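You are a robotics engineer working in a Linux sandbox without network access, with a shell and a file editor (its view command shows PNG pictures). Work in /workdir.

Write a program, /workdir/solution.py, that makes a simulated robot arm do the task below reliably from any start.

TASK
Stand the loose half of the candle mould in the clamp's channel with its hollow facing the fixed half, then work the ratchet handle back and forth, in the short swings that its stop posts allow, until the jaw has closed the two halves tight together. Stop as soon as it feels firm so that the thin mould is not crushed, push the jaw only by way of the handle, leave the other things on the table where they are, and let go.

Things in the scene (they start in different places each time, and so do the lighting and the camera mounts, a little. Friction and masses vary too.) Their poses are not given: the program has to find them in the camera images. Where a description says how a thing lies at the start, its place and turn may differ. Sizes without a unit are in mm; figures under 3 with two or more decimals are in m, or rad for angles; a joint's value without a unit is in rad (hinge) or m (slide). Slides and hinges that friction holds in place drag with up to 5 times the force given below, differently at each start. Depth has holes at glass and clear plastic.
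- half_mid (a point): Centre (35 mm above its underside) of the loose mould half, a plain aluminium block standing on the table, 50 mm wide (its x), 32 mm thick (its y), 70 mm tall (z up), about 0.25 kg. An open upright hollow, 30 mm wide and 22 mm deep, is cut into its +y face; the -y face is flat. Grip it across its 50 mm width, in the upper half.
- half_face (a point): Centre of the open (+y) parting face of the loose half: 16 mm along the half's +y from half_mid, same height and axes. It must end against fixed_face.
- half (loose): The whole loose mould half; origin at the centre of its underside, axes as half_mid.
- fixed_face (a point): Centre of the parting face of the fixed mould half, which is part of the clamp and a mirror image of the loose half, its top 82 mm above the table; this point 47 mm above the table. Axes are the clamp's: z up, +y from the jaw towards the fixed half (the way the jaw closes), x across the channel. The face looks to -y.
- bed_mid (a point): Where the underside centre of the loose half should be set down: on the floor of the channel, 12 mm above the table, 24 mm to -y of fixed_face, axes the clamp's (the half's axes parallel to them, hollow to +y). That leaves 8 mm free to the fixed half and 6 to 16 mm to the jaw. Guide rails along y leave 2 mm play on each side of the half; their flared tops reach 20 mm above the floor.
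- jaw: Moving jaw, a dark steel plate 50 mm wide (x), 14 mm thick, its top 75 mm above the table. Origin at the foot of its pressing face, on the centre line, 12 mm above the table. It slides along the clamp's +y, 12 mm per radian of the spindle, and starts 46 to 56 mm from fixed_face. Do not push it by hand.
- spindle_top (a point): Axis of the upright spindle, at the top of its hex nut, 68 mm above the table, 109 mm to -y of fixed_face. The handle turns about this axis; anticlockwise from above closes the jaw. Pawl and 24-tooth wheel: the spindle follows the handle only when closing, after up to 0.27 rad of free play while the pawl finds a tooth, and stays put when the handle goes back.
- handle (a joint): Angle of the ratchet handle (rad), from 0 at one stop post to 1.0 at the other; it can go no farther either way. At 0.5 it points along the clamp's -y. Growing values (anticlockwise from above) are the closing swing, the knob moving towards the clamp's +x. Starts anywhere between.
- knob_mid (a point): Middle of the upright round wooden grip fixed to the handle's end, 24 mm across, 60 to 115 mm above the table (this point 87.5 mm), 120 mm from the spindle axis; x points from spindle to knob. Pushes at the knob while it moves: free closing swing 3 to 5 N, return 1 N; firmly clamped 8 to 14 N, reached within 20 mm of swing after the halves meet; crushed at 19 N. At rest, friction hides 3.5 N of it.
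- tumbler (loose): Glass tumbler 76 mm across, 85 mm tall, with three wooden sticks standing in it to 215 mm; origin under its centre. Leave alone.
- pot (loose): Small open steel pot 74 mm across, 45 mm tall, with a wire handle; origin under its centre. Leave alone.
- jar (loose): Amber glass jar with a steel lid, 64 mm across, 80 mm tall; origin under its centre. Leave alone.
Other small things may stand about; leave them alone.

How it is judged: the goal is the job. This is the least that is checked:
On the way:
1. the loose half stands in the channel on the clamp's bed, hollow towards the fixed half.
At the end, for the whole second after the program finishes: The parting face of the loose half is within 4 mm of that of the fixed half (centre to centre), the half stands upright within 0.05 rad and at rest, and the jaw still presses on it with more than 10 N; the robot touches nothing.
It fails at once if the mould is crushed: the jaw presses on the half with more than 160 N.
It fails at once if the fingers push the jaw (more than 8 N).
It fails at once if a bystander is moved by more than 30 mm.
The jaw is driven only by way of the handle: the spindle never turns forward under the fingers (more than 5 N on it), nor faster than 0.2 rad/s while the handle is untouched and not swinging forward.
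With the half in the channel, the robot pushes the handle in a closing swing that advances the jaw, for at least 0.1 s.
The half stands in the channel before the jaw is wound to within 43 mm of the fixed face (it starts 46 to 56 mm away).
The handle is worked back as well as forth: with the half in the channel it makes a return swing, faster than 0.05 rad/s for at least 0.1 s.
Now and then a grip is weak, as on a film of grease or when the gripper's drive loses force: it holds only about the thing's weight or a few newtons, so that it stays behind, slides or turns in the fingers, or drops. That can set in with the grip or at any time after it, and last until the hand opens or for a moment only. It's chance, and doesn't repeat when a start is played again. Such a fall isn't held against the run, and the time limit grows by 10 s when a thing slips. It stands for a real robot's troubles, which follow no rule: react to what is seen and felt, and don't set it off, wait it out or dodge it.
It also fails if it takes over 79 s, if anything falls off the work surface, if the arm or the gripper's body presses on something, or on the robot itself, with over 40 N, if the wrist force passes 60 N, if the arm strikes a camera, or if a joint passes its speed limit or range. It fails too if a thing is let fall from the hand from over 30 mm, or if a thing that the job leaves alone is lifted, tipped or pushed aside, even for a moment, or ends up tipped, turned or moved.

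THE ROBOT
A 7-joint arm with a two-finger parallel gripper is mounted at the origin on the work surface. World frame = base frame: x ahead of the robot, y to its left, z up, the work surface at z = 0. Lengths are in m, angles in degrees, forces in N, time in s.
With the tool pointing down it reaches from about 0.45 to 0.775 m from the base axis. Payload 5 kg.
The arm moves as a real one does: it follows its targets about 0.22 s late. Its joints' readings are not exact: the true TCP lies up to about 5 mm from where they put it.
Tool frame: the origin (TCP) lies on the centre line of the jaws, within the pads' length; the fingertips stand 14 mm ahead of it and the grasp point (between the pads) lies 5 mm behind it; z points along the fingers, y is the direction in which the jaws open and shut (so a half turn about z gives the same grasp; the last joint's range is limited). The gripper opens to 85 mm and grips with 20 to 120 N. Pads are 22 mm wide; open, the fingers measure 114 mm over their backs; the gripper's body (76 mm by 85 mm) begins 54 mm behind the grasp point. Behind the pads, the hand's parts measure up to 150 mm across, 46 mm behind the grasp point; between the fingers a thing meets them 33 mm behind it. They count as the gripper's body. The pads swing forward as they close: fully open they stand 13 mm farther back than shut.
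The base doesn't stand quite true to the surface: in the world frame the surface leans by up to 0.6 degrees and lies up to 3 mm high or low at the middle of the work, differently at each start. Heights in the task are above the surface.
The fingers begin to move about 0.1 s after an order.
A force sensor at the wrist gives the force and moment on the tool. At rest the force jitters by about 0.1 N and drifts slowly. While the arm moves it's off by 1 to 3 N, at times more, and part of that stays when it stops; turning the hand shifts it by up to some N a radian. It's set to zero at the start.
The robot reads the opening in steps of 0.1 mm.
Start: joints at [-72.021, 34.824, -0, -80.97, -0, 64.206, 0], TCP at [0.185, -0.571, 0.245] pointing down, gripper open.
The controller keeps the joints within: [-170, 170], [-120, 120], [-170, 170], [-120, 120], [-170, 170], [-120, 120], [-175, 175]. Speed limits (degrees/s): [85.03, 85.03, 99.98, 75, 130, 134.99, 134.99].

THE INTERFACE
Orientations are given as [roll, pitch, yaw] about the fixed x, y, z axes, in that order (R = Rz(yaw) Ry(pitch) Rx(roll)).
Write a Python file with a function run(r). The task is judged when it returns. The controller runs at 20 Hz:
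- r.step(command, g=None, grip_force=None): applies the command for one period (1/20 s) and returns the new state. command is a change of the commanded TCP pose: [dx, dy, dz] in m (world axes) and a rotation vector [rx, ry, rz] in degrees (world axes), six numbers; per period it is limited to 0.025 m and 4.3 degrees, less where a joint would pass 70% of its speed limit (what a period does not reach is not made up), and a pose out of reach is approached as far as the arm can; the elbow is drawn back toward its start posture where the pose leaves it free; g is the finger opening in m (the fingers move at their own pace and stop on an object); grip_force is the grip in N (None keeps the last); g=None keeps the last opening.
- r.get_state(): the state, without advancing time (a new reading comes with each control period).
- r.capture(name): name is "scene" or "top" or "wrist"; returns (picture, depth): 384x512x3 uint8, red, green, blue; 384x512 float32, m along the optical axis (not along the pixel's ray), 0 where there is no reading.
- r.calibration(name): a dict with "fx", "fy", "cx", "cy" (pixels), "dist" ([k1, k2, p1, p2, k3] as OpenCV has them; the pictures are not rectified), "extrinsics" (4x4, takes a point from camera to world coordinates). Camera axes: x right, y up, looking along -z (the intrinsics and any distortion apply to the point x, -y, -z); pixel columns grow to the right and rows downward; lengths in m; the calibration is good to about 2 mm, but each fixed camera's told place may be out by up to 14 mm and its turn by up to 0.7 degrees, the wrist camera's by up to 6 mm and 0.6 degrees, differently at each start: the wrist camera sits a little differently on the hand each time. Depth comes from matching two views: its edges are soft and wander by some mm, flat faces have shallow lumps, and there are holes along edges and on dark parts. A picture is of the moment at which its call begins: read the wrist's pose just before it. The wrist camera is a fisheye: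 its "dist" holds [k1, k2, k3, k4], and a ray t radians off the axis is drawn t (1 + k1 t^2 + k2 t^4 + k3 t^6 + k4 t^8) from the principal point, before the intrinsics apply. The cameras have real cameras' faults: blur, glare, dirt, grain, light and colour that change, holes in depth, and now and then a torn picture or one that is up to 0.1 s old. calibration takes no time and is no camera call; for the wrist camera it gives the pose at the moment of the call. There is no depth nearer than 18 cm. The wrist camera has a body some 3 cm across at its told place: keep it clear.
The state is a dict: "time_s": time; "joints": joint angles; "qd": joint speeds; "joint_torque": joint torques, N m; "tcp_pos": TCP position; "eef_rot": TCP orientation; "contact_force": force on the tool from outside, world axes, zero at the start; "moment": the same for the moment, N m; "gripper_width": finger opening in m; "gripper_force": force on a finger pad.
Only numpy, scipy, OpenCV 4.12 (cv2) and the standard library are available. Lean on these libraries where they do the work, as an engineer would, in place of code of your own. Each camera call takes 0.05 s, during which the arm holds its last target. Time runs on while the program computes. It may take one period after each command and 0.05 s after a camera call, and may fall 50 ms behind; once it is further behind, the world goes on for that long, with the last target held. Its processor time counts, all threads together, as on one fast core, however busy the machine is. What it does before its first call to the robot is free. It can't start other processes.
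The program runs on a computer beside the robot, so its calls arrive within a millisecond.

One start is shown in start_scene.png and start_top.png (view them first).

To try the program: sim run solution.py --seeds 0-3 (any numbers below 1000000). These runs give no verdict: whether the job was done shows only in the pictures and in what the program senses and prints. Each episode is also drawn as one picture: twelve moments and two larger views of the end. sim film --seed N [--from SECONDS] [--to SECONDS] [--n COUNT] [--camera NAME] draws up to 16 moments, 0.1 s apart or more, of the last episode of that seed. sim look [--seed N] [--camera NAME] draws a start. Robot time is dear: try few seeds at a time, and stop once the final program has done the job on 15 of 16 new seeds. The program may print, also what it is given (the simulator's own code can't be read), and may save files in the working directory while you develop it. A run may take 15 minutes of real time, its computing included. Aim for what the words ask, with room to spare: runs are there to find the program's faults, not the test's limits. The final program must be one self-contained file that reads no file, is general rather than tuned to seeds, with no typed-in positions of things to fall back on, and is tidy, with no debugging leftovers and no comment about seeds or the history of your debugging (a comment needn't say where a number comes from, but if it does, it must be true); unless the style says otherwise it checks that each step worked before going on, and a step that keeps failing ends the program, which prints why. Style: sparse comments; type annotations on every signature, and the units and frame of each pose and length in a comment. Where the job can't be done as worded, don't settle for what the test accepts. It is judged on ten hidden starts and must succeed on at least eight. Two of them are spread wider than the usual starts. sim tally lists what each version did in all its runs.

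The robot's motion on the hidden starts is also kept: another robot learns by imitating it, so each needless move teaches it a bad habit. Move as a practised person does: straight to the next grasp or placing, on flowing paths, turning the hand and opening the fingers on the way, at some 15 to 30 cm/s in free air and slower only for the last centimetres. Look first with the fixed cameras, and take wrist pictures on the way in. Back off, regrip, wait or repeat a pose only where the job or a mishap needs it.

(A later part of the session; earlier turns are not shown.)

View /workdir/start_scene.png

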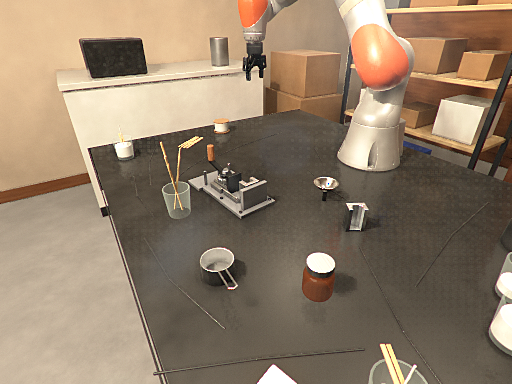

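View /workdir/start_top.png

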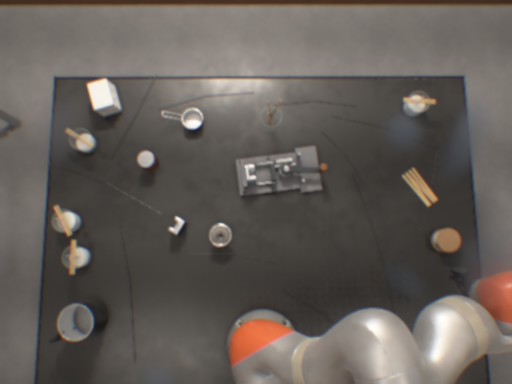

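View /workdir/pics/part_0_6.png

View /workdir/pics/part_1_7.png

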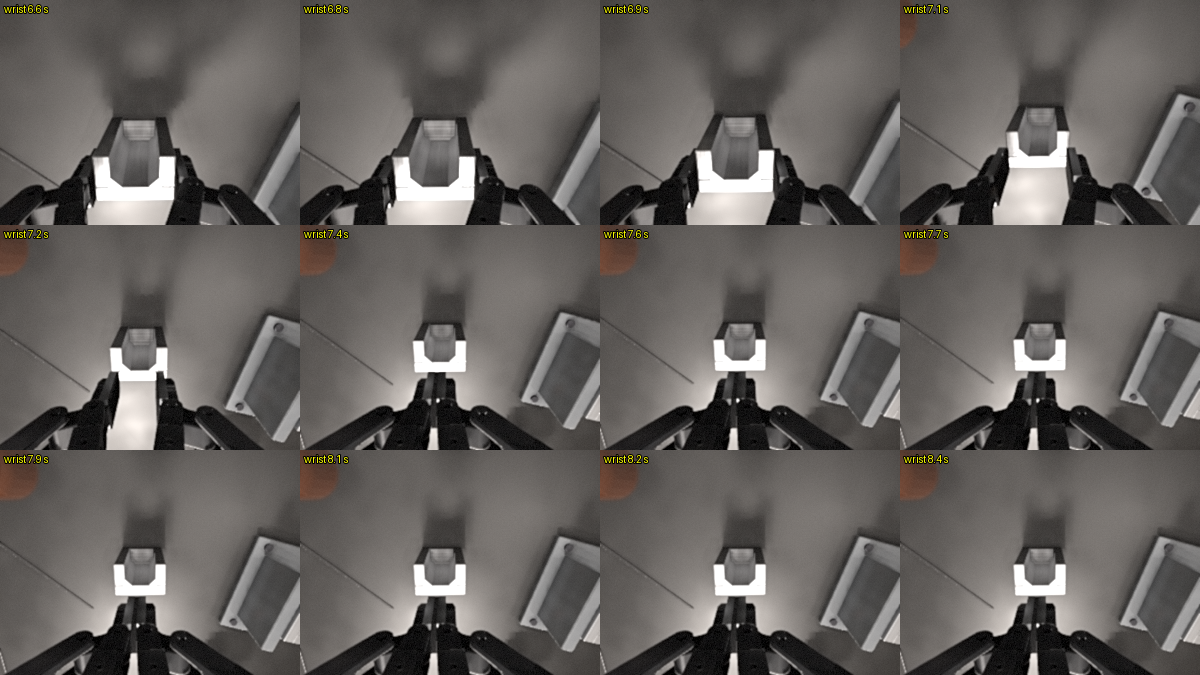

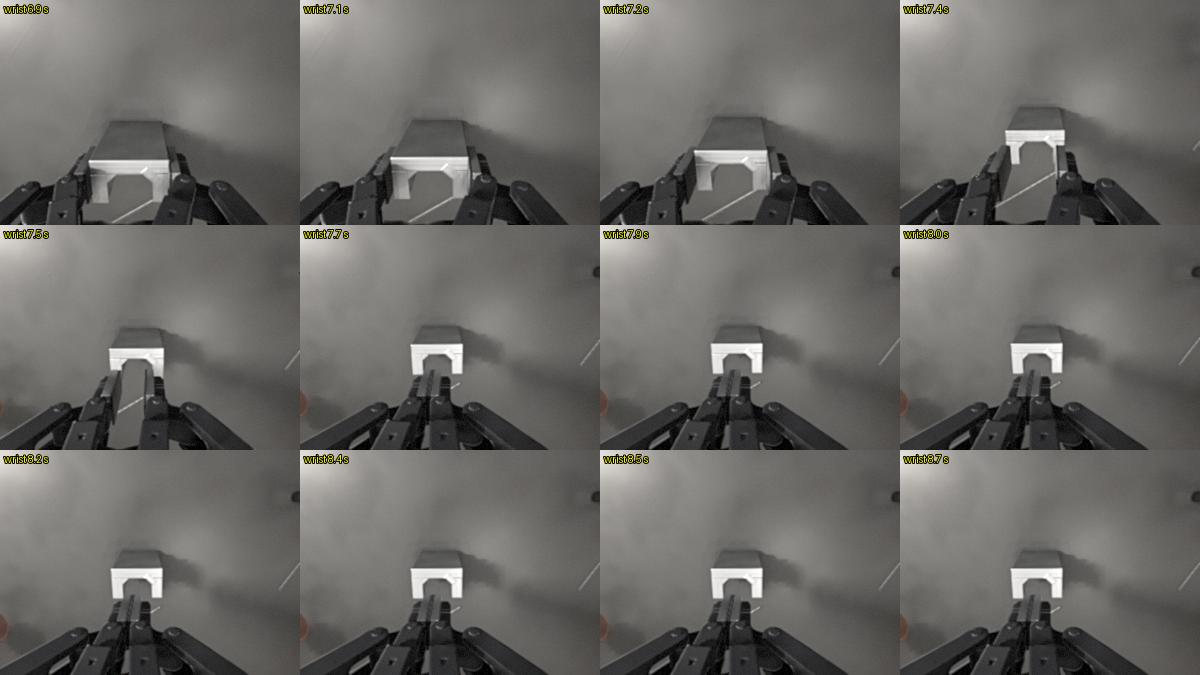

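```bash
cd /workdir; cat > solution.py <<'E'
"""Stand the loose mould half in the clamp and ratchet the jaw until it is firm.

Lengths are in m, angles in rad, forces in N and times in s. Poses are in the world (base)
frame unless a comment says otherwise; heights are above the table. The clamp frame has its
origin on the table under the centre of the fixed parting face, with +y the way the jaw closes.
"""
from collections import deque
from collections.abc import Callable, Iterator
from dataclasses import dataclass, replace
from typing import Any

import cv2
import numpy as np
from scipy.optimize import least_squares
from scipy.spatial.transform import Rotation

cv2.setNumThreads(1)

Array = np.ndarray
Test = Callable[[], bool]

HALF_SIZE = np.array([0.050, 0.032, 0.070])  # half frame, m
BED = np.array([0.0, -0.024, 0.012])  # clamp frame, m
SPINDLE = np.array([0.0, -0.109, 0.0])  # clamp frame, m
KNOB_ARM, KNOB_WIDTH = 0.120, 0.024  # m

CELL = 0.004  # side of a height map cell, m
FIELD = (np.array([0.25, -0.55]), np.array([0.88, 0.60]))  # world xy corners searched, m


class Failure(Exception):
    """The job cannot be completed."""


class Mishap(Exception):
    """A step went wrong in a way that another try may mend."""


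def wrap(angle: Any, period: float = 2 * np.pi) -> Any:
    return (angle + period / 2) % period - period / 2


def turn(yaw: float) -> Array:
    c, s = np.cos(yaw), np.sin(yaw)
    return np.array([[c, -s, 0.0], [s, c, 0.0], [0.0, 0.0, 1.0]])


def heading(yaw: float) -> Array:
    return np.array([np.cos(yaw), np.sin(yaw)])


def bearing(xy: Array) -> float:
    return float(np.arctan2(xy[1], xy[0]))


def local(points: Array, pose: Array) -> Array:
    """World points (m) in the frame that stands at world x, y (m), yaw (rad)."""
    return (points - [pose[0], pose[1], 0]) @ turn(pose[2])


# ---------------------------------------------------------------- shapes
# Each gives the signed distance (m) of points (n, 3) from a surface.

# Boxes as x0, x1, y0, y1, z0, z1 in m. Half frame, about its centre:
HALF_BLOCK = 1e-3 * np.array([[-25, 25, -16, 16, -35, 35]])
HALF_HOLLOW = 1e-3 * np.array([[-15, 15, -6, 99, -31, 99]])
# Clamp frame: two base plates, back wall, two rails and the rack's guide.
CLAMP_BLOCKS = 1e-3 * np.array([
    [-65, 65, -153, 60, -99, 12], [-80, 80, -240, -153, -99, 12], [-45, 45, 32, 46, -99, 78],
    [27, 38, -71, 0, -99, 29], [-38, -27, -71, 0, -99, 29], [31, 43, -139, -79, -99, 28]])
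JAW_BLOCK = 1e-3 * np.array([[-25, 25, -14, 0, -99, 75]])  # pressing face at y = 0
HANDLE_BAR = 1e-3 * np.array([[-9, 9, -120, 0, 52, 61]])  # spindle at the origin, mid swing


def boxes(p: Array, spans: Array) -> Array:
    x, y, z = (np.maximum(spans[:, 2 * i, None] - p[:, i], p[:, i] - spans[:, 2 * i + 1, None])
               for i in range(3))
    outside = np.sqrt(np.maximum(x, 0) ** 2 + np.maximum(y, 0) ** 2 + np.maximum(z, 0) ** 2)
    return (outside + np.minimum(np.maximum(np.maximum(x, y), z), 0)).min(axis=0)


def cylinder(p: Array, x: float, y: float, radius: float, low: float, high: float) -> Array:
    return np.maximum(np.hypot(p[:, 0] - x, p[:, 1] - y) - radius,
                      np.maximum(low - p[:, 2], p[:, 2] - high))


def half_shape(p: Array, rest: Array = np.eye(3)) -> Array:
    """The half on the table at the origin; rest turns the half's axes into those of p."""
    q = (p - [0, 0, np.abs(rest[2]) @ HALF_SIZE / 2]) @ rest
    return np.maximum(boxes(q, HALF_BLOCK), -boxes(q, HALF_HOLLOW))


def clamp_shape(p: Array, gap: float = 0.051, handle: float | None = None) -> Array:
    """Clamp frame. gap: jaw to fixed face, m; handle: its angle, rad, or None to omit it."""
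    q = p - SPINDLE
    parts = [boxes(p, CLAMP_BLOCKS), boxes(p + [0, gap, 0], JAW_BLOCK),
             half_shape((p - [0, 0.016, BED[2]]) * [1, -1, 1]),
             cylinder(q, 0, 0, 0.027, 0.040, 0.050), cylinder(q, 0, 0, 0.019, 0, 0.061),
             cylinder(q, 0, 0, 0.010, 0, 0.069),
             *(cylinder(q, x, -0.052, 0.0045, 0, 0.062) for x in (-0.0465, 0.0465))]
    if handle is not None:
        q = q @ turn(handle - 0.5)
        parts += [boxes(q, HANDLE_BAR), cylinder(q, 0, -KNOB_ARM, KNOB_WIDTH / 2, 0.052, 0.115)]
    return np.min(parts, axis=0)


def handle_sweep(p: Array) -> Array:
    """Which clamp-frame points the handle may cover."""
    return (p[:, 1] < SPINDLE[1]) & (np.abs(p[:, 0]) < 0.6 * (SPINDLE[1] - p[:, 1]) + 0.01)


def on_plate(p: Array, margin: float = 0.0) -> Array:
    """Which clamp-frame points lie over the clamp's base, widened by margin (m)."""
    return boxes(p * [1, 1, 0], CLAMP_BLOCKS[:2]) < margin


# ---------------------------------------------------------------- cameras

# Tool frame, m: the corners of the open fingertips that stand out in the wrist depth picture.
TIP_CORNERS = np.array([[0.0095, -0.0427, 0.0], [0.0095, 0.0502, 0.0]])
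# Pixel rows below each corner, and how many pixels to its right the finger's outline lies there.
TIP_OUTLINES = (([0, 12, 34], [0, 2.3, 4.3]),
                ([0, 11, 13, 15, 21, 34], [0, 5.5, 13, 16, 22.5, 31]))


class Camera:
    def __init__(self, r: Any, name: str, stride: int) -> None:
        self.r, self.name, self.stride = r, name, stride
        cal = r.calibration(name)
        self.matrix = np.array([[cal["fx"], 0, cal["cx"]], [0, cal["fy"], cal["cy"]], [0, 0, 1]])
        self.dist = np.array(cal["dist"])
        pixels = np.stack(np.meshgrid(np.arange(0.0, 512, stride), np.arange(0.0, 384, stride)),
                          axis=-1).reshape(-1, 1, 2)
        undistort = cv2.fisheye.undistortPoints if name == "wrist" else cv2.undistortPoints
        flat = undistort(pixels, self.matrix, self.dist).reshape(-1, 2)
        self.rays = np.c_[flat, np.ones(len(flat))] * [1, -1, -1]
        self.offset = np.zeros(3)  # true place less told place, camera frame, m

    def depth(self, frames: int) -> Array:
        """Mean depth (m) over the frames that have a reading; 0 where none has."""
        stack = np.array([self.r.capture(self.name)[1] for _ in range(frames)])
        return np.float32(stack.sum(axis=0) / np.maximum((stack > 0).sum(axis=0), 1))

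    def cloud(self, frames: int = 1, crisp: bool = False) -> Array:
        """World points, m; crisp leaves out those smeared across an edge."""
        pose = self.r.calibration(self.name)["extrinsics"]
        depth = self.depth(frames)
        if crisp:
            depth[cv2.dilate(depth, np.ones((3, 3))) - depth > 0.006] = 0
        depth = depth[::self.stride, ::self.stride].ravel()
        seen = depth > 0
        return (self.rays[seen] * depth[seen, None] + self.offset) @ pose[:3, :3].T + pose[:3, 3]

    def calibrate_on_fingertips(self) -> None:
        """Find the wrist camera's true place from the outline of the open fingers, which are
        too near to have depth."""
        state, pose = self.r.get_state(), self.r.calibration(self.name)["extrinsics"]
        hand = Rotation.from_euler("xyz", state["eef_rot"], degrees=True)
        corners = (hand.apply(TIP_CORNERS) + state["tcp_pos"] - pose[:3, 3]) @ pose[:3, :3]

        def project(offset: Array) -> Array:
            points = ((corners - offset) * [1, -1, -1])[None]
            return cv2.fisheye.projectPoints(points, np.zeros(3), np.zeros(3), self.matrix,
                                             self.dist)[0][0]

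        hole = np.float32(self.depth(3) == 0)
        v, u = np.mgrid[-10:35, -20:41]
        found = []
        for (col, row), outline in zip(np.round(project(np.zeros(3))).astype(int), TIP_OUTLINES):
            tip = np.clip(np.interp(v, *outline) - u + 0.5, 0, 1) * np.clip(v + 0.5, 0, 1)
            cost = cv2.matchTemplate(hole[row - 40:row + 65, col - 50:col + 71], np.float32(tip),
                                     cv2.TM_SQDIFF)
            if cost.min() > 0.2 * tip.size:
                raise Mishap("the wrist camera does not show the fingertips")
            weight = np.maximum(cost.min() + 25 - cost, 0)
            at = np.average(np.argwhere(weight), axis=0, weights=weight[weight > 0])
            found.append(at[::-1] + [col - 30, row - 30])
        self.offset = least_squares(lambda x: np.append((project(x) - found).ravel(), x / 0.004),
                                    np.zeros(3), x_scale=1e-3).x


def level(points: Array) -> tuple[Array, Array]:
    """The points over the table with z as their height, and its world plane z = (x, y, 1) . k."""
    points = points[((points[:, :2] > FIELD[0] - 0.1) & (points[:, :2] < FIELD[1] + 0.1))
                    .all(axis=1) & (points[:, 2] > -0.06)]
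    if len(points) < 500:
        return points[:0], np.zeros(3)
    some = points[::len(points) // 2000 + 1]
    rows = np.c_[some[:, :2], np.ones(len(some))]
    plane = np.array([0, 0, np.percentile(some[:, 2], 25)])
    for band in (0.009, 0.007, 0.005, 0.003):
        near = np.abs(some[:, 2] - rows @ plane) < band
        plane = np.linalg.lstsq(rows[near], some[near, 2], rcond=None)[0]
    return points - np.outer(points[:, :2] @ plane[:2] + plane[2], [0, 0, 1]), plane


def height_map(points: Array, low: Array, high: Array, border: int = 0) -> Array:
    """Heights (m, -1 where unseen) between the world xy corners, with border cells around."""
    size = np.round((high - low) / CELL).astype(int) + 2 * border + 1
    index = np.round((points[:, :2] - low) / CELL).astype(int) + border
    inside = ((index >= 0) & (index < size)).all(axis=1)
    height = np.full(size, -1.0, np.float32)
    np.maximum.at(height, tuple(index[inside].T), np.float32(points[inside, 2]))
    return height


# ---------------------------------------------------------------- finding things

class Template:
    """A thing's height map, and the area in which it counts, at every 10 degrees of yaw."""

    def __init__(self, shape: Callable[[Array], Array], reach: float, margin: float,
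                 skip: Callable[[Array], Array] | None = None) -> None:
        """reach: half the map's side, m; margin: bare table expected around the thing, m."""
        self.cells = round(reach / CELL)
        fine = np.arange(-2 * self.cells, 2 * self.cells + 1) * CELL / 2
        grid = np.stack(np.meshgrid(fine, fine, [0.0], indexing="ij"), axis=-1).reshape(-1, 3)
        height = np.zeros(len(grid), np.float32)
        for z in np.arange(0.001, 0.09, 0.002):
            height[shape(grid + [0, 0, z]) <= 0] = z
        height = height.reshape(len(fine), -1)
        area = cv2.distanceTransform(np.uint8(height == 0), cv2.DIST_L2, 3) <= 2 * margin / CELL
        if skip:
            area &= ~skip(grid).reshape(area.shape)
        self.yaws = np.radians(np.arange(-180, 180, 10))
        self.maps = []
        for yaw in self.yaws:
            spin = cv2.getRotationMatrix2D((2 * self.cells,) * 2, np.degrees(yaw), 1)
            h, w = (cv2.warpAffine(m, spin, m.shape)[::2, ::2]
                    for m in (cv2.GaussianBlur(height, (0, 0), 2), np.float32(area)))
            self.maps.append((np.ascontiguousarray(w), w * h, w * h * h))

    def match(self, points: Array, low: Array, high: Array, yaw: float = 0.0,
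              spread: float = 4.0) -> tuple[Array, Array]:
        """Mismatch (0 is perfect, 1 a bare table) and best yaw for each origin on the grid
        between the world xy corners (m), trying yaws within spread of yaw (rad)."""
        height = height_map(points, low, high, self.cells)
        seen = np.float32(height > -1)
        height *= seen
        chosen = np.flatnonzero(np.abs(wrap(self.yaws - yaw)) <= spread)
        costs = []
        for i in chosen:
            hh, ht, tt = (cv2.matchTemplate(a, b, cv2.TM_CCORR)
                          for a, b in zip((height * height, height, seen), self.maps[i]))
            enough = 0.35 * self.maps[i][2].sum()
            costs.append(np.where(tt > enough, (hh - 2 * ht) / np.maximum(tt, enough) + 1, 9))
        return np.min(costs, axis=0), self.yaws[chosen][np.argmin(costs, axis=0)]

    def best(self, points: Array, low: Array, high: Array, yaw: float = 0.0,
             spread: float = 4.0) -> tuple[float, Array]:
        """The least mismatch and its world x, y (m), yaw (rad)."""
        cost, yaws = self.match(points, low, high, yaw, spread)
        cell = np.unravel_index(cost.argmin(), cost.shape)
        return float(cost[cell]), np.append(low + CELL * np.array(cell), yaws[cell])


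def fit(distance: Callable[[Array, Array], Array], points: Array, start: Array,
        scale: list[float], count: int) -> tuple[Array, float]:
    """Parameters that put up to count points on a surface, and the share that then lie on it."""
    points = points[np.linspace(0, len(points) - 1, min(count, len(points))).astype(int)]
    result = least_squares(
        lambda x: np.append(distance(points, start + x * scale), 1e-4 * x) * 1e3,
        np.zeros(len(start)), loss="cauchy", f_scale=1.5, max_nfev=12, ftol=1e-3)
    return start + result.x * scale, float(np.mean(np.abs(result.fun) < 2.5))


def fit_clamp(points: Array, rough: Array) -> Array | None:
    """World x, y (m), yaw (rad), gap (m) and handle angle (rad), from a rough x, y, yaw."""
    p = local(points, rough)
    x, y, z = (p - SPINDLE).T
    angle = np.arctan2(x, -y)
    bar = (z > 0.045) & (np.abs(np.hypot(x, y) - 0.085) < 0.05) & (np.abs(angle) < 0.64)
    jaw = (np.abs(z - 0.075) < 0.004) & (np.abs(x) < 0.025) & (np.abs(p[:, 1] + 0.058) < 0.022)
    if bar.sum() < 40 or jaw.sum() < 25:
        return None
    start = np.r_[rough, -np.median(p[jaw, 1]) - 0.007, np.median(angle[bar]) + 0.5]
    floor = (z > 0.006) & (np.abs(x) < 0.05) & (np.arange(len(p)) % 3 == 0)
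    used = (np.abs(x) < 0.09) & (np.abs(p[:, 1] + 0.09) < 0.16) & ((z > 0.016) | floor)
    values, quality = fit(lambda q, v: clamp_shape(local(q, v), v[3], v[4]), points[used], start,
                          [1e-3, 1e-3, 1e-2, 1e-3, 1e-2], 1500)
    return values if quality > 0.8 else None


# The ways the half can rest, as rotations that leave its footprint's longer side along x.
RESTS = [m for m in np.round(Rotation.create_group("O").as_matrix())
         if np.abs(m[0]) @ HALF_SIZE > np.abs(m[1]) @ HALF_SIZE]
STANDING = [m for m in RESTS if m[2, 2] > 0]


@dataclass
class Half:
    pose: Array  # world x, y (m) and yaw (rad) of its footprint
    rest: Array  # turns the half's axes into the footprint's
    quality: float = 0.0

    @property
    def size(self) -> Array:
        """Extent along the footprint's axes, m."""
        return np.abs(self.rest) @ HALF_SIZE

    @property
    def upright(self) -> bool:
        return self.rest[2, 2] > 0

    @property
    def lying(self) -> bool:
        return self.rest[2, 2] == 0


def fit_half(points: Array, pose: Array, rests: list[Array], count: int) -> Half:
    """The best of the rests, which share a footprint near the world x, y (m), yaw (rad)."""
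    p = local(points, pose)
    own = points[(np.abs(p[:, :2]) < np.abs(rests[0][:2]) @ HALF_SIZE / 2 + 0.008).all(axis=1)
                 & (p[:, 2] > 0.008)]
    options = []
    for rest in rests:
        found, quality = fit(lambda q, v: half_shape(local(q, v), rest), own, pose,
                             [1e-3, 1e-3, 3e-2], count)
        if rest[2, 2] > 0:
            options.append(Half(found + [0, 0, bearing(rest[:, 0])], np.eye(3), quality))
        else:  # upside down it would also explain the points smeared over an open top
            options.append(Half(found, rest, quality + 0.08 * rest[2, 2]))
    return max(options, key=lambda half: half.quality)


def rests_of_height(rests: list[Array], height: float) -> list[Array]:
    return [m for m in rests if np.isclose(np.abs(m[2]) @ HALF_SIZE, height)]


def find_half(points: Array, near: Array, radius: float, rests: list[Array]) -> Half | None:
    """The half, within radius (m) of the world xy near, resting in one of the given ways."""
    points = points[(np.abs(points[:, :2] - near) < radius + 0.05).all(axis=1)]
    options = []
    for height in HALF_SIZE:
        group = rests_of_height(rests, height)
        top = points[np.abs(points[:, 2] - height + 0.001) < 0.006, :2]
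        if not group or len(top) < 30:
            continue
        cells = tuple(((top - top.min(axis=0)) / 0.005).astype(int).T)
        mask = np.zeros(np.max(cells, axis=1) + 1, np.uint8)
        mask[cells] = 1
        bridge = 7 if height == HALF_SIZE[1] else 2  # on its back it shows two separate walls
        labels = cv2.connectedComponents(cv2.dilate(mask, np.ones((bridge, bridge))))[1][cells]
        for label in np.unique(labels):
            centre, sides, angle = cv2.minAreaRect(np.float32(top[labels == label]))
            excess = np.sort(sides)[::-1] - np.abs(group[0][:2]) @ HALF_SIZE
            if (np.abs(excess - 0.003) < 0.013).all() and np.linalg.norm(centre - near) < radius:
                yaw = np.radians(angle + 90 * (sides[0] < sides[1]))
                options.append(fit_half(points, np.append(centre, yaw), group, 1000))
    return max((half for half in options if half.quality > 0.82),
               key=lambda half: half.quality, default=None)


def stands_in_channel(p: Array, gap: float) -> bool:
    """Whether clamp-frame points show the half on the bed, hollow to the fixed half; gap in m."""
    p = p[(np.abs(p[:, 0]) < 0.035) & (np.abs(p[:, 1] + gap / 2) < gap / 2 - 0.002)
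          & (p[:, 2] > 0.04)] - [0, 0, BED[2]]
    top = p[np.abs(p[:, 2] - HALF_SIZE[2]) < 0.004]
    if len(top) < 40:
        return False
    half = fit_half(p, np.array([0, np.mean(np.percentile(top[:, 1], [3, 97])), 0]), STANDING, 800)
    print('bed', len(top), half.pose, half.quality)  #DBG
    return half.quality > 0.75 and abs(half.pose[0]) < 0.006 and abs(wrap(half.pose[2])) < 0.2


# ---------------------------------------------------------------- motion

DT = 0.05  # s
FAST = 0.28  # m/s
TURN_RATE = np.radians(66)  # rad/s
BLEND = np.hanning(11)[1:-1] / np.hanning(11).sum()
# Weights of the latest commands, newest first, in where the arm is.
LAG = np.array([0, 0.06, 0.2, 0.22, 0.18, 0.12, 0.08, 0.05, 0.03, 0.02, 0.02, 0.02])

# A hand pose is the TCP's world x, y, z (m), then the yaw of the tool's x and the pitch (rad).
# At zero pitch the fingers point down; a positive pitch leans the hand towards its camera.
UP = np.array([0, 0, 1.0, 0, 0])


def attitude(pose: Array) -> Rotation:
    return Rotation.from_euler("xyz", [np.pi, pose[4], pose[3]])


def never() -> bool:
    return False


class Arm:
    """Moves a lead pose along straight legs and commands its moving average, so that
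    successive legs blend. The watcher does a slice of camera work in each period."""

    def __init__(self, r: Any) -> None:
        self.r = r
        self.state = r.get_state()
        _, pitch, yaw = np.radians(self.state["eef_rot"])
        start = np.r_[self.state["tcp_pos"], yaw, pitch]
        self.sent = np.tile(start, (len(LAG), 1))
        self.trail = deque([start] * len(BLEND), maxlen=len(BLEND))
        self.opening = 0.085  # m
        self.watcher: Iterator[None] = iter(())

    @property
    def lead(self) -> Array:
        return self.trail[-1]

    @property
    def pose(self) -> Array:
        _, pitch, yaw = np.radians(self.state["eef_rot"])
        return np.r_[self.state["tcp_pos"], self.sent[0, 3] + wrap(yaw - self.sent[0, 3]), pitch]

    @property
    def force(self) -> Array:
        return self.state["contact_force"]

    @property
    def width(self) -> float:
        return self.state["gripper_width"]

    @property
    def squeeze(self) -> float:
        return self.state["gripper_force"]

    def send(self, target: Array) -> None:
        last, before = self.sent[0], self.state["time_s"]
        step = target - last
        step /= max(1, np.linalg.norm(step[:3]) / 0.02, np.linalg.norm(step[3:]) / np.radians(4))
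        spin = (attitude(last + step) * attitude(last).inv()).as_rotvec(degrees=True)
        self.state = self.r.step([*step[:3], *spin], self.opening, GRIP_FORCE)
        held = max(round((self.state["time_s"] - before) / DT) - 1, 0)
        self.sent = np.vstack([last + step, *[last] * held, self.sent])[:len(LAG)]
        # The controller drops what a period cannot reach; keep the record true to the arm.
        if np.linalg.norm(self.force) < 8:
            miss = self.pose - LAG @ self.sent
            slack = 0.2 * np.ptp(self.sent, axis=0) + [0.001, 0.001, 0.001, 0.01, 0.01]
            self.sent += 0.5 * (miss - np.clip(miss, -slack, slack))

    def tick(self, lead: Array) -> None:
        self.trail.append(lead)
        self.send(BLEND @ np.array(self.trail))
        next(self.watcher, None)

    def jump(self, target: Array) -> None:
        """Command a hand pose without blending."""
        self.trail.extend([target] * len(BLEND))
        self.send(target)

    def glide(self, goal: Array | Callable[[], Array], speed: float = FAST,
              until: Test = never) -> bool:
        """Lead to a hand pose at speed (m/s); True if `until` ended the leg early."""
        while not until():
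            way = (goal() if callable(goal) else goal) - self.lead
            steps = max(np.linalg.norm(way[:3]) / speed, np.linalg.norm(way[3:]) / TURN_RATE) / DT
            self.tick(self.lead + way / max(steps, 1))
            if steps <= 1:
                return False
        return True

    def rise(self, z: float, until: Test = never) -> bool:
        """Lead straight up to at least the world z, m."""
        return self.glide(self.lead + UP * max(z - self.lead[2], 0), 0.22, until)

    def wait(self, limit: float, until: Test = never) -> bool:
        for _ in range(round(limit / DT)):
            if until():
                return True
            self.tick(self.lead)
        return until()

    def arrive(self) -> None:
        def there() -> bool:
            off = self.pose - self.lead
            return np.linalg.norm(off[:3]) < 0.003 and np.linalg.norm(off[3:]) < 0.03

        if not self.wait(2.5, there):
            raise Failure(f"the hand does not reach {self.lead.round(3)}")

    def release(self, opening: float) -> None:
        self.opening = opening
        if not self.wait(1.5, lambda: self.width > opening - 0.006):
            raise Failure("the fingers do not open")


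# ---------------------------------------------------------------- the job

GRIP_FORCE = 45.0  # N
# TCP in the half's frame, from its underside, m: over the centre of mass.
GRIP_POINT = np.array([0.0, -0.003, 0.052])
SLIDE = 0.030  # farthest the half can slide down and still be in the fingers, m
LOOK_HEIGHT, CARRY_HEIGHT, KNOB_HEIGHT = 0.215, 0.162, 0.097  # of the TCP, m
LEAN = np.pi / 4  # hand pitch on either side of a quarter roll of the half, rad
SWING = (0.065, 0.935)  # handle angles that keep clear of the stop posts, rad
TOOTH = 2 * np.pi / 24  # rad
JAW_PITCH = 0.012  # m/rad
KNOB_PLAY = 0.002  # m; a tight grip on the knob binds and masks the handle's force
FIRM = 5.8  # N at the knob over the free closing swing
KNOB_STIFFNESS = 1700.0  # N/m at the knob once the halves have met


@dataclass
class Sighting:
    values: Array  # world x, y (m), yaw (rad), then whatever else was measured
    plane: Array  # the table's world plane
    tcp: Array  # hand pose


def table_under(views: list[Sighting]) -> float:
    """World z (m), from the nearest views, which the camera's tilt error affects least."""
    nearest = sorted(views, key=lambda view: np.linalg.norm(view.tcp[:2] - view.values[:2]))[:3]
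    return float(np.median([view.plane @ [*view.values[:2], 1] for view in nearest]))


class Job:
    def __init__(self, r: Any) -> None:
        self.clamp_template = Template(clamp_shape, 0.26, 0.012, handle_sweep)
        self.half_template = Template(half_shape, 0.052, 0.018)
        self.arm = Arm(r)
        self.wrist, self.top = Camera(r, "wrist", 2), Camera(r, "top", 1)
        self.scene = Camera(r, "scene", 1)
        self.clamp = np.zeros(3)  # world x, y (m), yaw (rad) of the clamp frame
        self.gap, self.handle = 0.051, 0.5  # m, rad
        self.half = Half(np.zeros(3), np.eye(3))
        self.clamp_table = self.half_table = 0.0  # world z of the table under each, m
        self.candidates: list[Array] = []  # world x, y (m), yaw (rad) where the half may stand
        self.overview = np.zeros((0, 3))  # top camera's levelled world points, m
        self.clamp_views: list[Sighting] = []
        self.half_views: list[Sighting] = []
        self.grip_yaw = self.bed_yaw = 0.0  # hand yaws, rad
        self.held_width = HALF_SIZE[0]  # m
        self.home: Array | None = None  # world xy from which the half was first taken, m
        self.shifted = self.seated = False

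    def say(self, text: str) -> None:
        print(f"{self.arm.state['time_s']:5.1f} s  {text}")

    # ---- looking

    def survey(self) -> None:
        self.wrist.calibrate_on_fingertips()
        self.overview, side = level(self.top.cloud(2))[0], level(self.scene.cloud())[0]
        mismatch, self.clamp = self.clamp_template.best(self.overview, *FIELD)
        if mismatch > 0.5:
            raise Mishap("the top camera shows no clamp")
        cost, yaws = self.half_template.match(self.overview, *FIELD)
        side = side[side[:, 2] > 0.02]
        ranked = []
        for _ in range(8):
            i, j = np.unravel_index(cost.argmin(), cost.shape)
            xy = FIELD[0] + CELL * np.array([i, j])
            heights = side[np.linalg.norm(side[:, :2] - xy, axis=1) < 0.045, 2]
            tall = np.percentile(heights, 90) if len(heights) > 10 else 0.0
            if not self.near_clamp(xy, 0.01) and 0.38 < np.linalg.norm(xy) < 0.80:
                ranked.append((cost[i, j] + min(abs(tall - 0.068) / 0.03, 0.6), *xy, yaws[i, j]))
            cost[max(i - 10, 0):i + 11, max(j - 10, 0):j + 11] = 9
        if not ranked:
            raise Mishap("the top camera shows no loose half")
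        print(self.wrist.offset * 1e3, mismatch, np.array(sorted(ranked))[:2].ravel().round(2))  #DBG
        self.candidates = [np.array(entry[1:]) for entry in sorted(ranked)]

    def near_clamp(self, xy: Array, margin: float) -> bool:
        return bool(on_plate(local(np.array([[xy[0], xy[1], 0]]), self.clamp), margin)[0])

    def watch_clamp(self) -> Iterator[None]:
        while True:
            tcp = self.arm.pose
            x, y, _ = local(tcp[:3], self.clamp)
            if np.hypot(x, y + 0.1) < 0.16:
                points, plane = level(self.wrist.cloud())
                mismatch, rough = self.clamp_template.best(
                    points, self.clamp[:2] - 0.044, self.clamp[:2] + 0.044, self.clamp[2], 0.2)
                yield
                values = fit_clamp(points, rough) if mismatch < 0.55 else None
                if values is not None:
                    if self.clamp_views:
                        values[2] = self.clamp[2] + wrap(values[2] - self.clamp[2])
                    self.clamp_views.append(Sighting(values, plane, tcp))
                    values = np.median([view.values for view in self.clamp_views], axis=0)
                    self.clamp, self.gap, self.handle = values[:3], values[3], values[4]
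                    self.clamp_table = table_under(self.clamp_views)
                yield
            yield

    def watch_half(self) -> Iterator[None]:
        while True:
            tcp = self.arm.pose
            if (np.linalg.norm(tcp[:2] - self.half.pose[:2]) < 0.12
                    and tcp[2] > self.half_table + 0.14):
                points, plane = level(self.wrist.cloud())
                found = find_half(points, self.half.pose[:2], 0.06, STANDING)
                if found:
                    self.half_views.append(Sighting(found.pose, plane, tcp))
                    poses = np.array([view.values for view in self.half_views[-5:]])
                    apart = np.abs(wrap(poses[:, None, 2] - poses[:, 2]))
                    yaw = poses[apart.sum(axis=0).argmin(), 2]
                    poses[:, 2] = yaw + wrap(poses[:, 2] - yaw)
                    self.half = replace(found, pose=np.median(poses, axis=0))
                    self.half_table = table_under(self.half_views)
                yield
            yield

    def watch_load(self) -> Iterator[None]:
        """Follow the held half's lower edge, the only part of it far enough off to have depth."""
        across = np.cos(self.half.pose[2] + np.pi / 2 - self.arm.lead[3])
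        expected = [HALF_SIZE[1] / 2 - across * GRIP_POINT[1], GRIP_POINT[2]]  # tool x, z, m
        while True:
            tcp = self.arm.pose
            if tcp[2] > self.half_table + CARRY_HEIGHT - 0.03:
                p = attitude(tcp).inv().apply(self.wrist.cloud(crisp=True) - tcp[:3])
                p = p[(np.abs(p) < [0.05, 0.026, 0.068]).all(axis=1)]
                if len(p) > 60:
                    off = np.percentile(p[:, [0, 2]], 95, axis=0) - expected
                    print('edge', len(p), off * 1e3)  #DBG
                    self.shifted = abs(off[0]) > 0.006 or off[1] > 0.003
                yield from [None] * 3
            yield

    def watch_bed(self) -> Iterator[None]:
        for _ in range(5):
            while self.arm.pose[2] < self.clamp_table + 0.122:
                yield
            if stands_in_channel(local(level(self.wrist.cloud())[0], self.clamp), self.gap):
                self.seated = True
                return
            yield

    def look_from(self, xy: Array, yaw: float, height: float) -> tuple[Array, Array]:
        """Levelled points and table plane seen with the TCP at a world xy (m) and yaw (rad)."""
        self.arm.glide(np.r_[xy, self.half_table + height, yaw, 0])
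        self.arm.arrive()
        return level(self.wrist.cloud(2, crisp=True))

    def room(self, xy: Array) -> Array:
        """Distance (m) from world xy places (n, 2) to the nearest thing other than the half."""
        height = cv2.medianBlur(height_map(self.overview, *FIELD), 5)
        grid = FIELD[0] + CELL * np.indices(height.shape).reshape(2, -1).T
        free = (np.abs(height.ravel()) < 0.02) | (np.linalg.norm(grid - self.home, axis=1) < 0.06)
        free &= ~on_plate(local(np.c_[grid, np.zeros(len(grid))], self.clamp))
        distance = cv2.distanceTransform(np.uint8(free).reshape(height.shape), cv2.DIST_L2, 3)
        cells = np.clip(np.round((xy - FIELD[0]) / CELL), 0, np.array(height.shape) - 1)
        return CELL * distance[tuple(cells.astype(int).T)]

    def room_to_lean(self, xy: Array, along: Array) -> Array:
        """Spare distance (m) at world xy places for the hand to lean both ways along a line."""
        steps = np.array([-0.14, -0.08, 0, 0.08, 0.14])[:, None, None]
        room = self.room((xy + steps * along).reshape(-1, 2)).reshape(len(steps), -1)
        return (room - np.array([0.04, 0.07, 0.085, 0.07, 0.04])[:, None]).min(axis=0)

    def free_spot(self, near: Array, leaning: bool) -> Array:
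        """A world xy (m) close to near with room to put the half down."""
        spots = near + 0.01 * (np.indices((51, 51)).reshape(2, -1).T - 25)
        reach = np.linalg.norm(spots, axis=1)
        if leaning:
            spare = self.room_to_lean(spots, spots[:, ::-1] * [-1, 1] / reach[:, None])
        else:
            spare = self.room(spots) - 0.075
        cost = np.linalg.norm(spots - near, axis=1) - 20 * np.minimum(spare, 0)
        return spots[np.where((reach > 0.47) & (reach < 0.68), cost, 9).argmin()]

    # ---- hand poses

    def choose_grip(self) -> None:
        """Of the two ways to grip the half, take the one with the least turning in range."""
        xy, yaw = self.half.pose[:2], self.half.pose[2]
        options = []
        for grip in yaw + np.pi / 2 + np.pi * np.arange(-4, 4):
            bed = self.yaw_at_bed(grip)
            if abs(grip - bearing(xy)) < 2.65:
                turning = 0.5 * abs(grip - self.arm.lead[3]) + abs(bed - grip)
                options.append((turning + np.pi * self.overwound(bed), grip))
        self.grip_yaw = min(options)[1]

    def yaw_at_bed(self, grip: float) -> float:
        """The hand yaw (rad) that turns the half, gripped at that yaw, to face the fixed half."""
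        ahead = bearing(self.clamp)
        yaw = ahead + wrap(grip + self.clamp[2] - self.half.pose[2] - ahead)
        return yaw + wrap(self.clamp[2] + np.pi / 2 - yaw, np.pi)

    def overwound(self, yaw: float) -> bool:
        """Whether swinging the handle about this hand yaw (rad) would exhaust the last joint."""
        return abs(yaw - bearing(self.at_knob(0.5))) + 0.45 > 2.85

    def at_half(self, height: float) -> Array:
        xy, yaw = self.half.pose[:2], self.half.pose[2]
        return np.r_[xy + (turn(yaw) @ GRIP_POINT)[:2], self.half_table + height,
                     self.grip_yaw + wrap(yaw + np.pi / 2 - self.grip_yaw, np.pi), 0]

    def at_clamp(self, point: Array, swing: float = 0.0) -> Array:
        """point: clamp frame, m; swing: the hand's turn from its yaw at the bed, rad."""
        xyz = turn(self.clamp[2]) @ point + [*self.clamp[:2], self.clamp_table]
        return np.r_[xyz, self.bed_yaw + swing, 0]

    def at_knob(self, angle: float, height: float = KNOB_HEIGHT) -> Array:
        return self.at_clamp(SPINDLE + turn(angle - 0.5) @ [0, -KNOB_ARM, height], angle - 0.5)

    # ---- moving the half

    def pass_clamp(self) -> None:
        """Head for the half by way of the clamp, measuring the clamp in passing."""
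        arm, rough = self.arm, self.clamp
        over = self.at_clamp(np.array([0, -0.06, 0]))[:2]
        first, second = (np.linalg.norm(over - xy[:2]) for xy in (arm.lead, self.half.pose))
        yaw = arm.lead[3] + (self.grip_yaw - arm.lead[3]) * first / (first + second)
        arm.watcher = self.watch_clamp()
        arm.glide(np.r_[over, arm.lead[2], yaw, 0])
        arm.glide(self.at_half(LOOK_HEIGHT), until=lambda: local(arm.pose[:3], self.clamp)[1] > 0)
        if len(self.clamp_views) < 3:
            arm.glide(self.at_clamp(np.array([0, -0.12, 0.24])) * [1, 1, 1, 0, 0]
                      + [0, 0, 0, arm.lead[3], 0])
            if not arm.wait(3.0, lambda: len(self.clamp_views) >= 3):
                raise Failure("the wrist camera cannot make out the clamp")
        # The top camera's error at the clamp is much the same elsewhere.
        shift = np.append(self.clamp[:2] - rough[:2], 0)
        self.overview = self.overview + shift
        self.candidates = [pose + shift for pose in self.candidates]
        self.half.pose, self.half_table = self.half.pose + shift, self.clamp_table
        print(len(self.clamp_views), np.std([s.values for s in self.clamp_views], axis=0))  #DBG
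        self.say(f"clamp at {self.clamp.round(3)}, gap {self.gap:.4f} m, "
                 f"handle {self.handle:.2f} rad")

    def holding(self) -> bool:
        return abs(self.arm.width - self.held_width) < 0.004

    def slipping(self) -> bool:
        return self.shifted or not self.holding() or self.arm.squeeze < GRIP_FORCE / 2

    def grasp(self, goal: Callable[[], Array], width: float) -> None:
        """Come down on the hand pose and close on a width of the half, m."""
        arm = self.arm
        arm.opening, before = width + 0.026, arm.force[2]
        if arm.glide(goal, 0.12, lambda: arm.force[2] - before > 10):
            arm.jump(arm.pose + 0.005 * UP)
            raise Mishap("the fingers met something on the way down")
        arm.arrive()
        arm.opening, self.held_width, self.shifted = 0.0, width, False
        arm.wait(0.6, lambda: arm.squeeze > GRIP_FORCE / 2)
        if self.slipping():
            arm.release(0.08)
            raise Mishap("the fingers got no firm hold of the half")

    def pick(self) -> None:
        arm = self.arm
        self.half_views = []
        arm.watcher = self.watch_half()
        height = min(LOOK_HEIGHT, arm.lead[2] - self.half_table)
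        arm.glide(lambda: self.at_half(height))
        arm.glide(lambda: self.at_half(0.15), 0.2)
        if not arm.wait(1.5, lambda: len(self.half_views) >= 3):
            raise Mishap("the wrist camera shows no standing half")
        arm.glide(lambda: self.at_half(0.10), 0.2)
        print(len(self.half_views), self.half, np.std([s.values for s in self.half_views], axis=0))  #DBG
        arm.watcher = iter(())
        if self.home is None:
            self.home = self.half.pose[:2]
        self.grasp(lambda: self.at_half(GRIP_POINT[2]), HALF_SIZE[0])

    def carry(self, goal: Array) -> None:
        """Lift the half and lead to a hand pose at the carrying height; deal with a slip."""
        arm, start = self.arm, self.arm.lead
        if not (arm.rise(goal[2], self.slipping) or arm.glide(goal, FAST, self.slipping)):
            return
        arm.watcher = iter(())
        self.half.pose = np.append(arm.pose[:2], 0)
        if arm.pose[2] - start[2] < 0.012:  # hardly off the table, so it is safe to let go
            arm.opening = 0.085
            raise Mishap("the half stayed behind")
        arm.jump((arm.pose + arm.sent[0]) / 2)
        if not arm.wait(0.1, lambda: not self.holding()):
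            spot = arm.lead[:2]
            if np.linalg.norm(spot - start[:2]) > 0.015:
                spot = self.free_spot(spot, leaning=False)
            if not arm.glide(np.r_[spot, arm.lead[2:]], FAST, lambda: not self.holding()):
                self.lower(np.r_[spot, start[2], arm.lead[3:]], SLIDE)
            self.half.pose = np.append(arm.pose[:2], 0)
        if self.holding():
            self.let_go()
        raise Mishap("the half slipped")

    def lower(self, goal: Array, doubt: float) -> Array:
        """Lower the half until it touches, which is expected at the hand pose or up to doubt (m)
        above it. Returns the world force of the touch, N."""
        arm = self.arm
        before = arm.force.copy()
        calm = [doubt >= SLIDE]

        def touching() -> bool:
            return arm.force[2] - before[2] > 3.5 or not self.holding()

        def stop() -> bool:
            return touching() or (not calm[0] and self.slipping())

        for height, speed in ((0.031, 0.13), (0.006, 0.04), (0.0, 0.015)):
            waypoint = goal + (height + doubt) * UP
            if arm.lead[2] > waypoint[2] and arm.glide(waypoint, speed, stop):
                break
        if not stop():
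            arm.glide(goal - 0.006 * UP, 0.007 if calm[0] else 0.004, stop) or arm.wait(0.4, stop)
        if stop() and not touching():
            arm.jump(np.r_[goal[:2], arm.pose[2], goal[3:]])
            return self.lower(goal, SLIDE)
        return arm.force - before

    def let_go(self) -> None:
        self.arm.opening = self.held_width + 0.022
        self.arm.jump(self.arm.pose + 0.001 * UP)
        self.arm.release(self.arm.opening)

    def place(self) -> None:
        arm = self.arm
        self.bed_yaw = self.yaw_at_bed(arm.lead[3])
        spot = BED + GRIP_POINT  # TCP, clamp frame, m
        spot[1] = GRIP_POINT[1] + (BED[1] - self.gap / 2) / 2
        arm.watcher = self.watch_load()
        self.carry(self.at_clamp(np.append(spot[:2], CARRY_HEIGHT)))
        arm.glide(self.at_clamp(np.append(spot[:2], 0.14)), 0.08, self.slipping)
        arm.watcher = iter(())
        self.half.pose = np.append(arm.lead[:2], 0)
        for _ in range(4):
            push = self.lower(self.at_clamp(spot), 0.002) @ turn(self.clamp[2])
            above = arm.pose[2] - self.at_clamp(spot)[2]
            self.say(f"set down {above:.4f} {push}")  #DBG
            if not self.holding() or above < 0.006 or (self.slid and above < SLIDE):
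                break
            if above > SLIDE:
                arm.jump(arm.pose + 0.004 * UP)
                self.shifted = True
                self.put_aside()
            spot[0] += 0.002 * np.sign(push[0])  # caught on a rail's flare
            arm.jump(self.at_clamp(spot + [0, 0, above + 0.003]))
            arm.wait(0.4)
        self.let_go()

    # ---- after a mishap

    def search(self) -> None:
        """Look for the half around where it was last known to be."""
        arm, last = self.arm, self.half.pose[:2]
        arm.watcher, arm.opening = iter(()), 0.085
        arm.rise(self.half_table + 0.15)
        yaw = bearing(last) + np.clip(arm.lead[3] - bearing(last), -2.4, 2.4)
        for offset, height in ((0.0, 0.19), (-0.1, 0.26), (0.08, 0.26)):
            xy = last + offset * heading(yaw)
            xy *= np.clip(np.linalg.norm(xy), 0.46, 0.72) / np.linalg.norm(xy)
            points, plane = self.look_from(xy, yaw, height)
            p = local(points, self.clamp)
            if stands_in_channel(p, self.gap):
                self.seated = True
                return
            found = find_half(points[~on_plate(p, 0.003)], last, 0.25, RESTS)
            if found:
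                self.half, self.half_table = found, plane @ [*found.pose[:2], 1]
                return
        raise Failure("the half is neither in the channel nor free on the table")

    def inspect_ends(self) -> None:
        """Look at both ends of a lying half to tell its open top from its closed underside."""
        xy, yaw = self.half.pose[:2], self.half.pose[2]
        hand = bearing(xy) + wrap(yaw + np.pi / 2 - bearing(xy), np.pi)
        stands = sorted((xy - 0.04 * heading(hand) + side * heading(yaw) for side in (-0.12, 0.12)),
                        key=lambda at: np.linalg.norm(at - self.arm.lead[:2]))
        views = [self.look_from(at * np.clip(np.linalg.norm(at), 0.44, 0.74) / np.linalg.norm(at),
                                hand, 0.19)[0] for at in stands]
        self.half = fit_half(np.vstack(views), self.half.pose,
                             rests_of_height(RESTS, self.half.size[2]), 4000)

    def roll(self) -> None:
        """Give a fallen half a quarter roll towards standing, with the hand leaning."""
        arm, half = self.arm, self.half
        xy = half.pose[:2]
        # `top` is the world direction (rad) of the side that is to come up.
        if half.lying:
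            top, (length, width, height) = half.pose[2] + bearing(half.rest[:, 2]), half.size
        else:
            top, (width, length, height) = half.pose[2] + np.pi / 2, half.size
        spot = self.free_spot(xy, leaning=True)
        grip_height = max(height - 0.014, 0.021)

        def move(start: Array, end: Array) -> None:
            arm.glide(np.r_[start[:2], self.half_table + CARRY_HEIGHT, start[3:]])
            self.grasp(lambda: start, width)
            self.carry(np.r_[end[:2], self.half_table + CARRY_HEIGHT, end[3:]])
            self.half.pose = np.append(spot, 0)
            self.lower(end, 0.004)
            if self.slid:
                self.let_go()
                raise Mishap("the half slipped")
            self.let_go()
            arm.rise(self.half_table + 0.11)

        # The arm has the most room to lean across its own reach.
        across = top + wrap(bearing(spot) + np.pi / 2 - top, np.pi)
        if (abs(wrap(top - bearing(xy) - np.pi / 2, np.pi)) > 0.6
                or not 0.47 < np.linalg.norm(xy) < 0.68
                or self.room_to_lean(xy[None], heading(top))[0] < 0):
            yaw = bearing(xy) + wrap(top - bearing(xy), np.pi)
            z = self.half_table + grip_height
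            move(np.r_[xy, z, yaw, 0], np.r_[spot, z, yaw + across - top, 0])
            xy, top = spot, across
            if not half.lying and abs(wrap(top + np.pi - arm.lead[3])) > 1:
                top = across = top + np.pi
        shift = max(length / 2 - 0.024, 0.006)
        yaw = bearing(xy) + wrap(top + np.pi - bearing(xy))
        move(np.r_[xy + shift * heading(top), self.half_table + grip_height, yaw, -LEAN],
             np.r_[spot, self.half_table + length / 2 + shift, yaw + across - top, LEAN])

    def recover(self) -> None:
        if self.home is None:
            if not self.candidates:
                raise Failure("the loose half is nowhere to be seen")
            self.half = Half(self.candidates.pop(0), np.eye(3))
            self.arm.rise(self.half_table + 0.245)
        else:
            for _ in range(4):
                self.search()
                if self.seated or self.half.upright:
                    break
                self.say("the half has fallen over")
                if self.half.lying:
                    self.inspect_ends()
                print(self.half)  #DBG
                self.roll()
            else:
                raise Failure("the half will not stand up")
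        self.choose_grip()

    # ---- working the handle

    def head_for_knob(self) -> None:
        """Go over the knob, checking on the way up that the half stands in the channel."""
        arm = self.arm
        if self.overwound(self.bed_yaw):
            self.bed_yaw -= np.pi * np.sign(self.bed_yaw)
        if not self.seated:
            arm.watcher = self.watch_bed()
        arm.rise(self.clamp_table + 0.165)
        self.handle = float(np.clip(self.handle, 0.01, 0.99))
        arm.glide(self.at_knob(self.handle, 0.155))
        if not self.seated:
            raise Mishap("the half is not seen in the channel")
        self.say("the half stands in the channel")

    def swing_back(self, to: float) -> None:
        start = self.handle
        for share in np.linspace(0, 1, 5 + round((start - to) / DT))[1:]:
            self.handle = start + (to - start) * (1 - np.cos(np.pi * share)) / 2
            self.arm.jump(self.at_knob(self.handle))
        self.arm.wait(0.15)

    def swing_forward(self, to_meet: float, free: list[float], zero: Array) -> tuple[float, bool]:
        """One closing swing. to_meet: spindle turn (rad) left until the halves meet; free gathers
        the unloaded pushes (N); zero: world wrist force (N) off the knob. Returns the turn made
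        (rad) and whether the clamp is firm."""
        arm, start = self.arm, self.handle
        engaged, rate = start, 0.0  # angle (rad) up to which the pawl found no tooth; rad/s
        for _ in range(round(12 / DT)):
            x, y, _ = local(arm.pose[:3], self.clamp) - SPINDLE
            angle = np.arctan2(x, -y) + 0.5
            # Only one pad touches the knob, and the reading is the mean of the two.
            push = max(2 * arm.squeeze, (zero - arm.force)[:2] @ heading(self.clamp[2] + angle - 0.5) - 3)
            if push < 2.2 and angle < start + TOOTH + 0.04:
                engaged = max(angle, start)
            clear = engaged + to_meet - 0.11  # up to this angle the halves cannot have met
            if engaged + 0.1 < angle < clear:
                free.append(push)
            firm = FIRM + (min(np.median(free), 8) if len(free) > 5 else 4.0)
            if push > firm + (3 if self.handle - angle > 0.04 else 0):
                self.handle = angle
                self.say(f"firm at {push:.1f} N on the knob")
                print('free', firm - FIRM, 'past', angle - engaged - to_meet, 'at', angle)  #DBG
                return angle - engaged, True
            if angle > SWING[1] - 0.015:
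                return SWING[1] - engaged, False
            # Swing briskly while clear; after that, lead by no more than would make it firm.
            rate = min(rate + 4 * DT, 1.0, np.sqrt(6 * max(min(clear, SWING[1]) - self.handle, 0)))
            felt = min(angle + (firm + 2 - push) / KNOB_STIFFNESS / KNOB_ARM, self.handle + 0.012)
            self.handle = min(max(self.handle + rate * DT, felt), SWING[1])
            arm.jump(self.at_knob(self.handle))
        raise Failure("the handle does not finish its swing")

    def tighten(self) -> None:
        arm = self.arm
        arm.opening = 0.05
        arm.glide(self.at_knob(self.handle), 0.14)
        arm.arrive()
        zero = arm.force.copy()
        arm.opening = KNOB_WIDTH + KNOB_PLAY
        if not arm.wait(1.0, lambda: arm.width < arm.opening + 0.003):
            raise Failure("the fingers do not close around the knob")
        to_meet = (self.gap - HALF_SIZE[1]) / JAW_PITCH
        free: list[float] = []
        if self.handle > 0.6:
            self.swing_back(SWING[0])
        for _ in range(7):
            turned, firm = self.swing_forward(to_meet, free, zero)
            to_meet -= turned
            self.say(f"turned {turned:.2f} left {to_meet:.2f}")  #DBG
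            if firm and to_meet > 0.3:
                raise Failure("the handle is firm before the halves can have met")
            if firm:
                return
            teeth = np.clip(np.ceil((to_meet + 0.2) / TOOTH), 1, 3)
            self.swing_back(SWING[0] + (3 - teeth) * TOOTH)
        raise Failure("the clamp does not become firm")

    # ---- the whole

    def persist(self, step: Callable[[], None], tries: int,
                mend: Callable[[], None] | None = None) -> None:
        for attempt in range(tries):
            try:
                if attempt and mend:
                    mend()
                return step()
            except Mishap as reason:
                self.say(str(reason))
                last = reason
        raise Failure(f"{last}, after {tries} tries")

    def load_clamp(self) -> None:
        if not self.seated:
            self.pick()
            self.place()
        self.head_for_knob()

    def do(self) -> None:
        arm = self.arm
        self.persist(self.survey, 3)
        self.half = Half(self.candidates.pop(0), np.eye(3))
        self.choose_grip()
        self.pass_clamp()
        self.persist(self.load_clamp, 6, self.recover)
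        try:
            self.tighten()
        finally:
            arm.opening = 0.05
            arm.jump(arm.pose)
            arm.release(0.05)
            arm.rise(self.clamp_table + 0.16)
            arm.arrive()
        self.say("done")


def run(r: Any) -> None:
    try:
        Job(r).do()
    except Failure as reason:
        print(f"stopped: {reason}")
E
python3 - <<'E'
s=open('solution.py').read()
a=s.index("    def carry(self");b=s.index("    # ---- after a mishap")
s=s[:a]+'''    def carry(self, goal: Array) -> None:
        """Lift the half and lead to a hand pose at the carrying height; deal with a slip."""
        arm, start = self.arm, self.arm.lead
        if not (arm.rise(goal[2], self.slipping) or arm.glide(goal, FAST, self.slipping)):
            return
        arm.watcher = iter(())
        if arm.pose[2] - start[2] < 0.012:  # hardly off the table, so it is safe to let go
            arm.opening = 0.085
            raise Mishap("the half stayed behind")
        arm.jump((arm.pose + arm.sent[0]) / 2)
        self.put_aside(start)
        raise Mishap("the half slipped")

    def put_aside(self, start: Array) -> None:
        """Put a badly held half on the table; start is the hand pose at which it was taken."""
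        arm = self.arm

        def dropped() -> bool:
            return not self.holding()

        if not arm.wait(0.1, dropped):
            spot = start[:2]
            if np.linalg.norm(arm.lead[:2] - spot) > 0.03:
                spot = self.free_spot(arm.lead[:2], leaning=False)
            if not arm.glide(np.r_[spot, arm.lead[2:]], FAST, dropped):
                self.lower(np.r_[spot, start[2], arm.lead[3:]], SLIDE)
        self.half.pose = np.append(arm.pose[:2], 0)
        self.let_go()

    def lower(self, goal: Array, doubt: float) -> Array:
        """Lower the half until it touches, which is expected at the hand pose or up to doubt (m)
        above it. Returns the world force of the touch, N."""
        arm, wary = self.arm, doubt >= SLIDE
        before = arm.force.copy()

        def touching() -> bool:
            return arm.force[2] - before[2] > 3.5 or not self.holding()

        def stop() -> bool:
            return touching() or (self.slipping() and not wary)

        # Heights over the goal (m) and speeds (m/s): the arm is stiff and answers late.
        legs = ((doubt + 0.031, 0.13), (doubt + 0.006, 0.04), (doubt, 0.015),
                (-0.006, 0.007 if wary else 0.004))
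        stopped = any(arm.glide(goal + height * UP, speed, stop)
                      for height, speed in legs if arm.lead[2] > goal[2] + height)
        if (stopped or arm.wait(0.4, stop)) and not touching():
            self.shifted = True
            arm.jump(np.r_[arm.sent[0, :2], arm.pose[2], arm.sent[0, 3:]])
            arm.glide(np.r_[goal[:2], arm.lead[2], goal[3:]], 0.1)
            return self.lower(goal, SLIDE)
        return arm.force - before

    def let_go(self) -> None:
        self.arm.opening = self.held_width + 0.022
        self.arm.jump(self.arm.pose + 0.001 * UP)
        self.arm.release(self.arm.opening)

    def place(self) -> None:
        arm, start = self.arm, self.arm.lead
        self.bed_yaw = self.yaw_at_bed(start[3])
        spot = BED + GRIP_POINT  # TCP, clamp frame, m
        spot[1] = GRIP_POINT[1] + (BED[1] - self.gap / 2) / 2
        arm.watcher = self.watch_load()
        self.carry(self.at_clamp(np.append(spot[:2], CARRY_HEIGHT)))
        arm.glide(self.at_clamp(np.append(spot[:2], 0.14)), 0.08, self.slipping)
        arm.watcher = iter(())
        self.half.pose = np.append(arm.lead[:2], 0)
        for _ in range(4):
            push = self.lower(self.at_clamp(spot), 0.002) @ turn(self.clamp[2])
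            above = arm.pose[2] - self.at_clamp(spot)[2]
            self.say(f"set down {above:.4f} {push}")  #DBG
            if not self.holding() or above < (SLIDE if self.shifted else 0.006):
                return self.let_go()
            spot[0] += 0.002 * np.sign(push[0])  # step off a rail's flare
            arm.jump(self.at_clamp(spot + [0, 0, above + 0.003]))
            if above > SLIDE:
                break
            arm.wait(0.4)
        arm.rise(self.clamp_table + CARRY_HEIGHT + 0.01)
        self.put_aside(start)
        raise Mishap("the half does not go into the channel")

'''+s[b:]
s=s.replace('''            if self.slid:
                self.let_go()
                raise Mishap("the half slipped")
            self.let_go()
''','''            slipped = self.slipping()
            self.let_go()
            if slipped:
                raise Mishap("the half slipped")
''')
s=s.replace('''            arm.glide(self.at_clamp(np.array([0, -0.12, 0.24])) * [1, 1, 1, 0, 0]
                      + [0, 0, 0, arm.lead[3], 0])
''','''            arm.glide(np.r_[self.at_clamp(SPINDLE + [0, 0, 0.24])[:3], arm.lead[3:]])
''')
open('solution.py','w').write(s)
E
cp solution.py src.py; rm solution.py; rm d/log*; cat src.py tail.py > dev.py; sim run dev.py --seeds 6-9
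```

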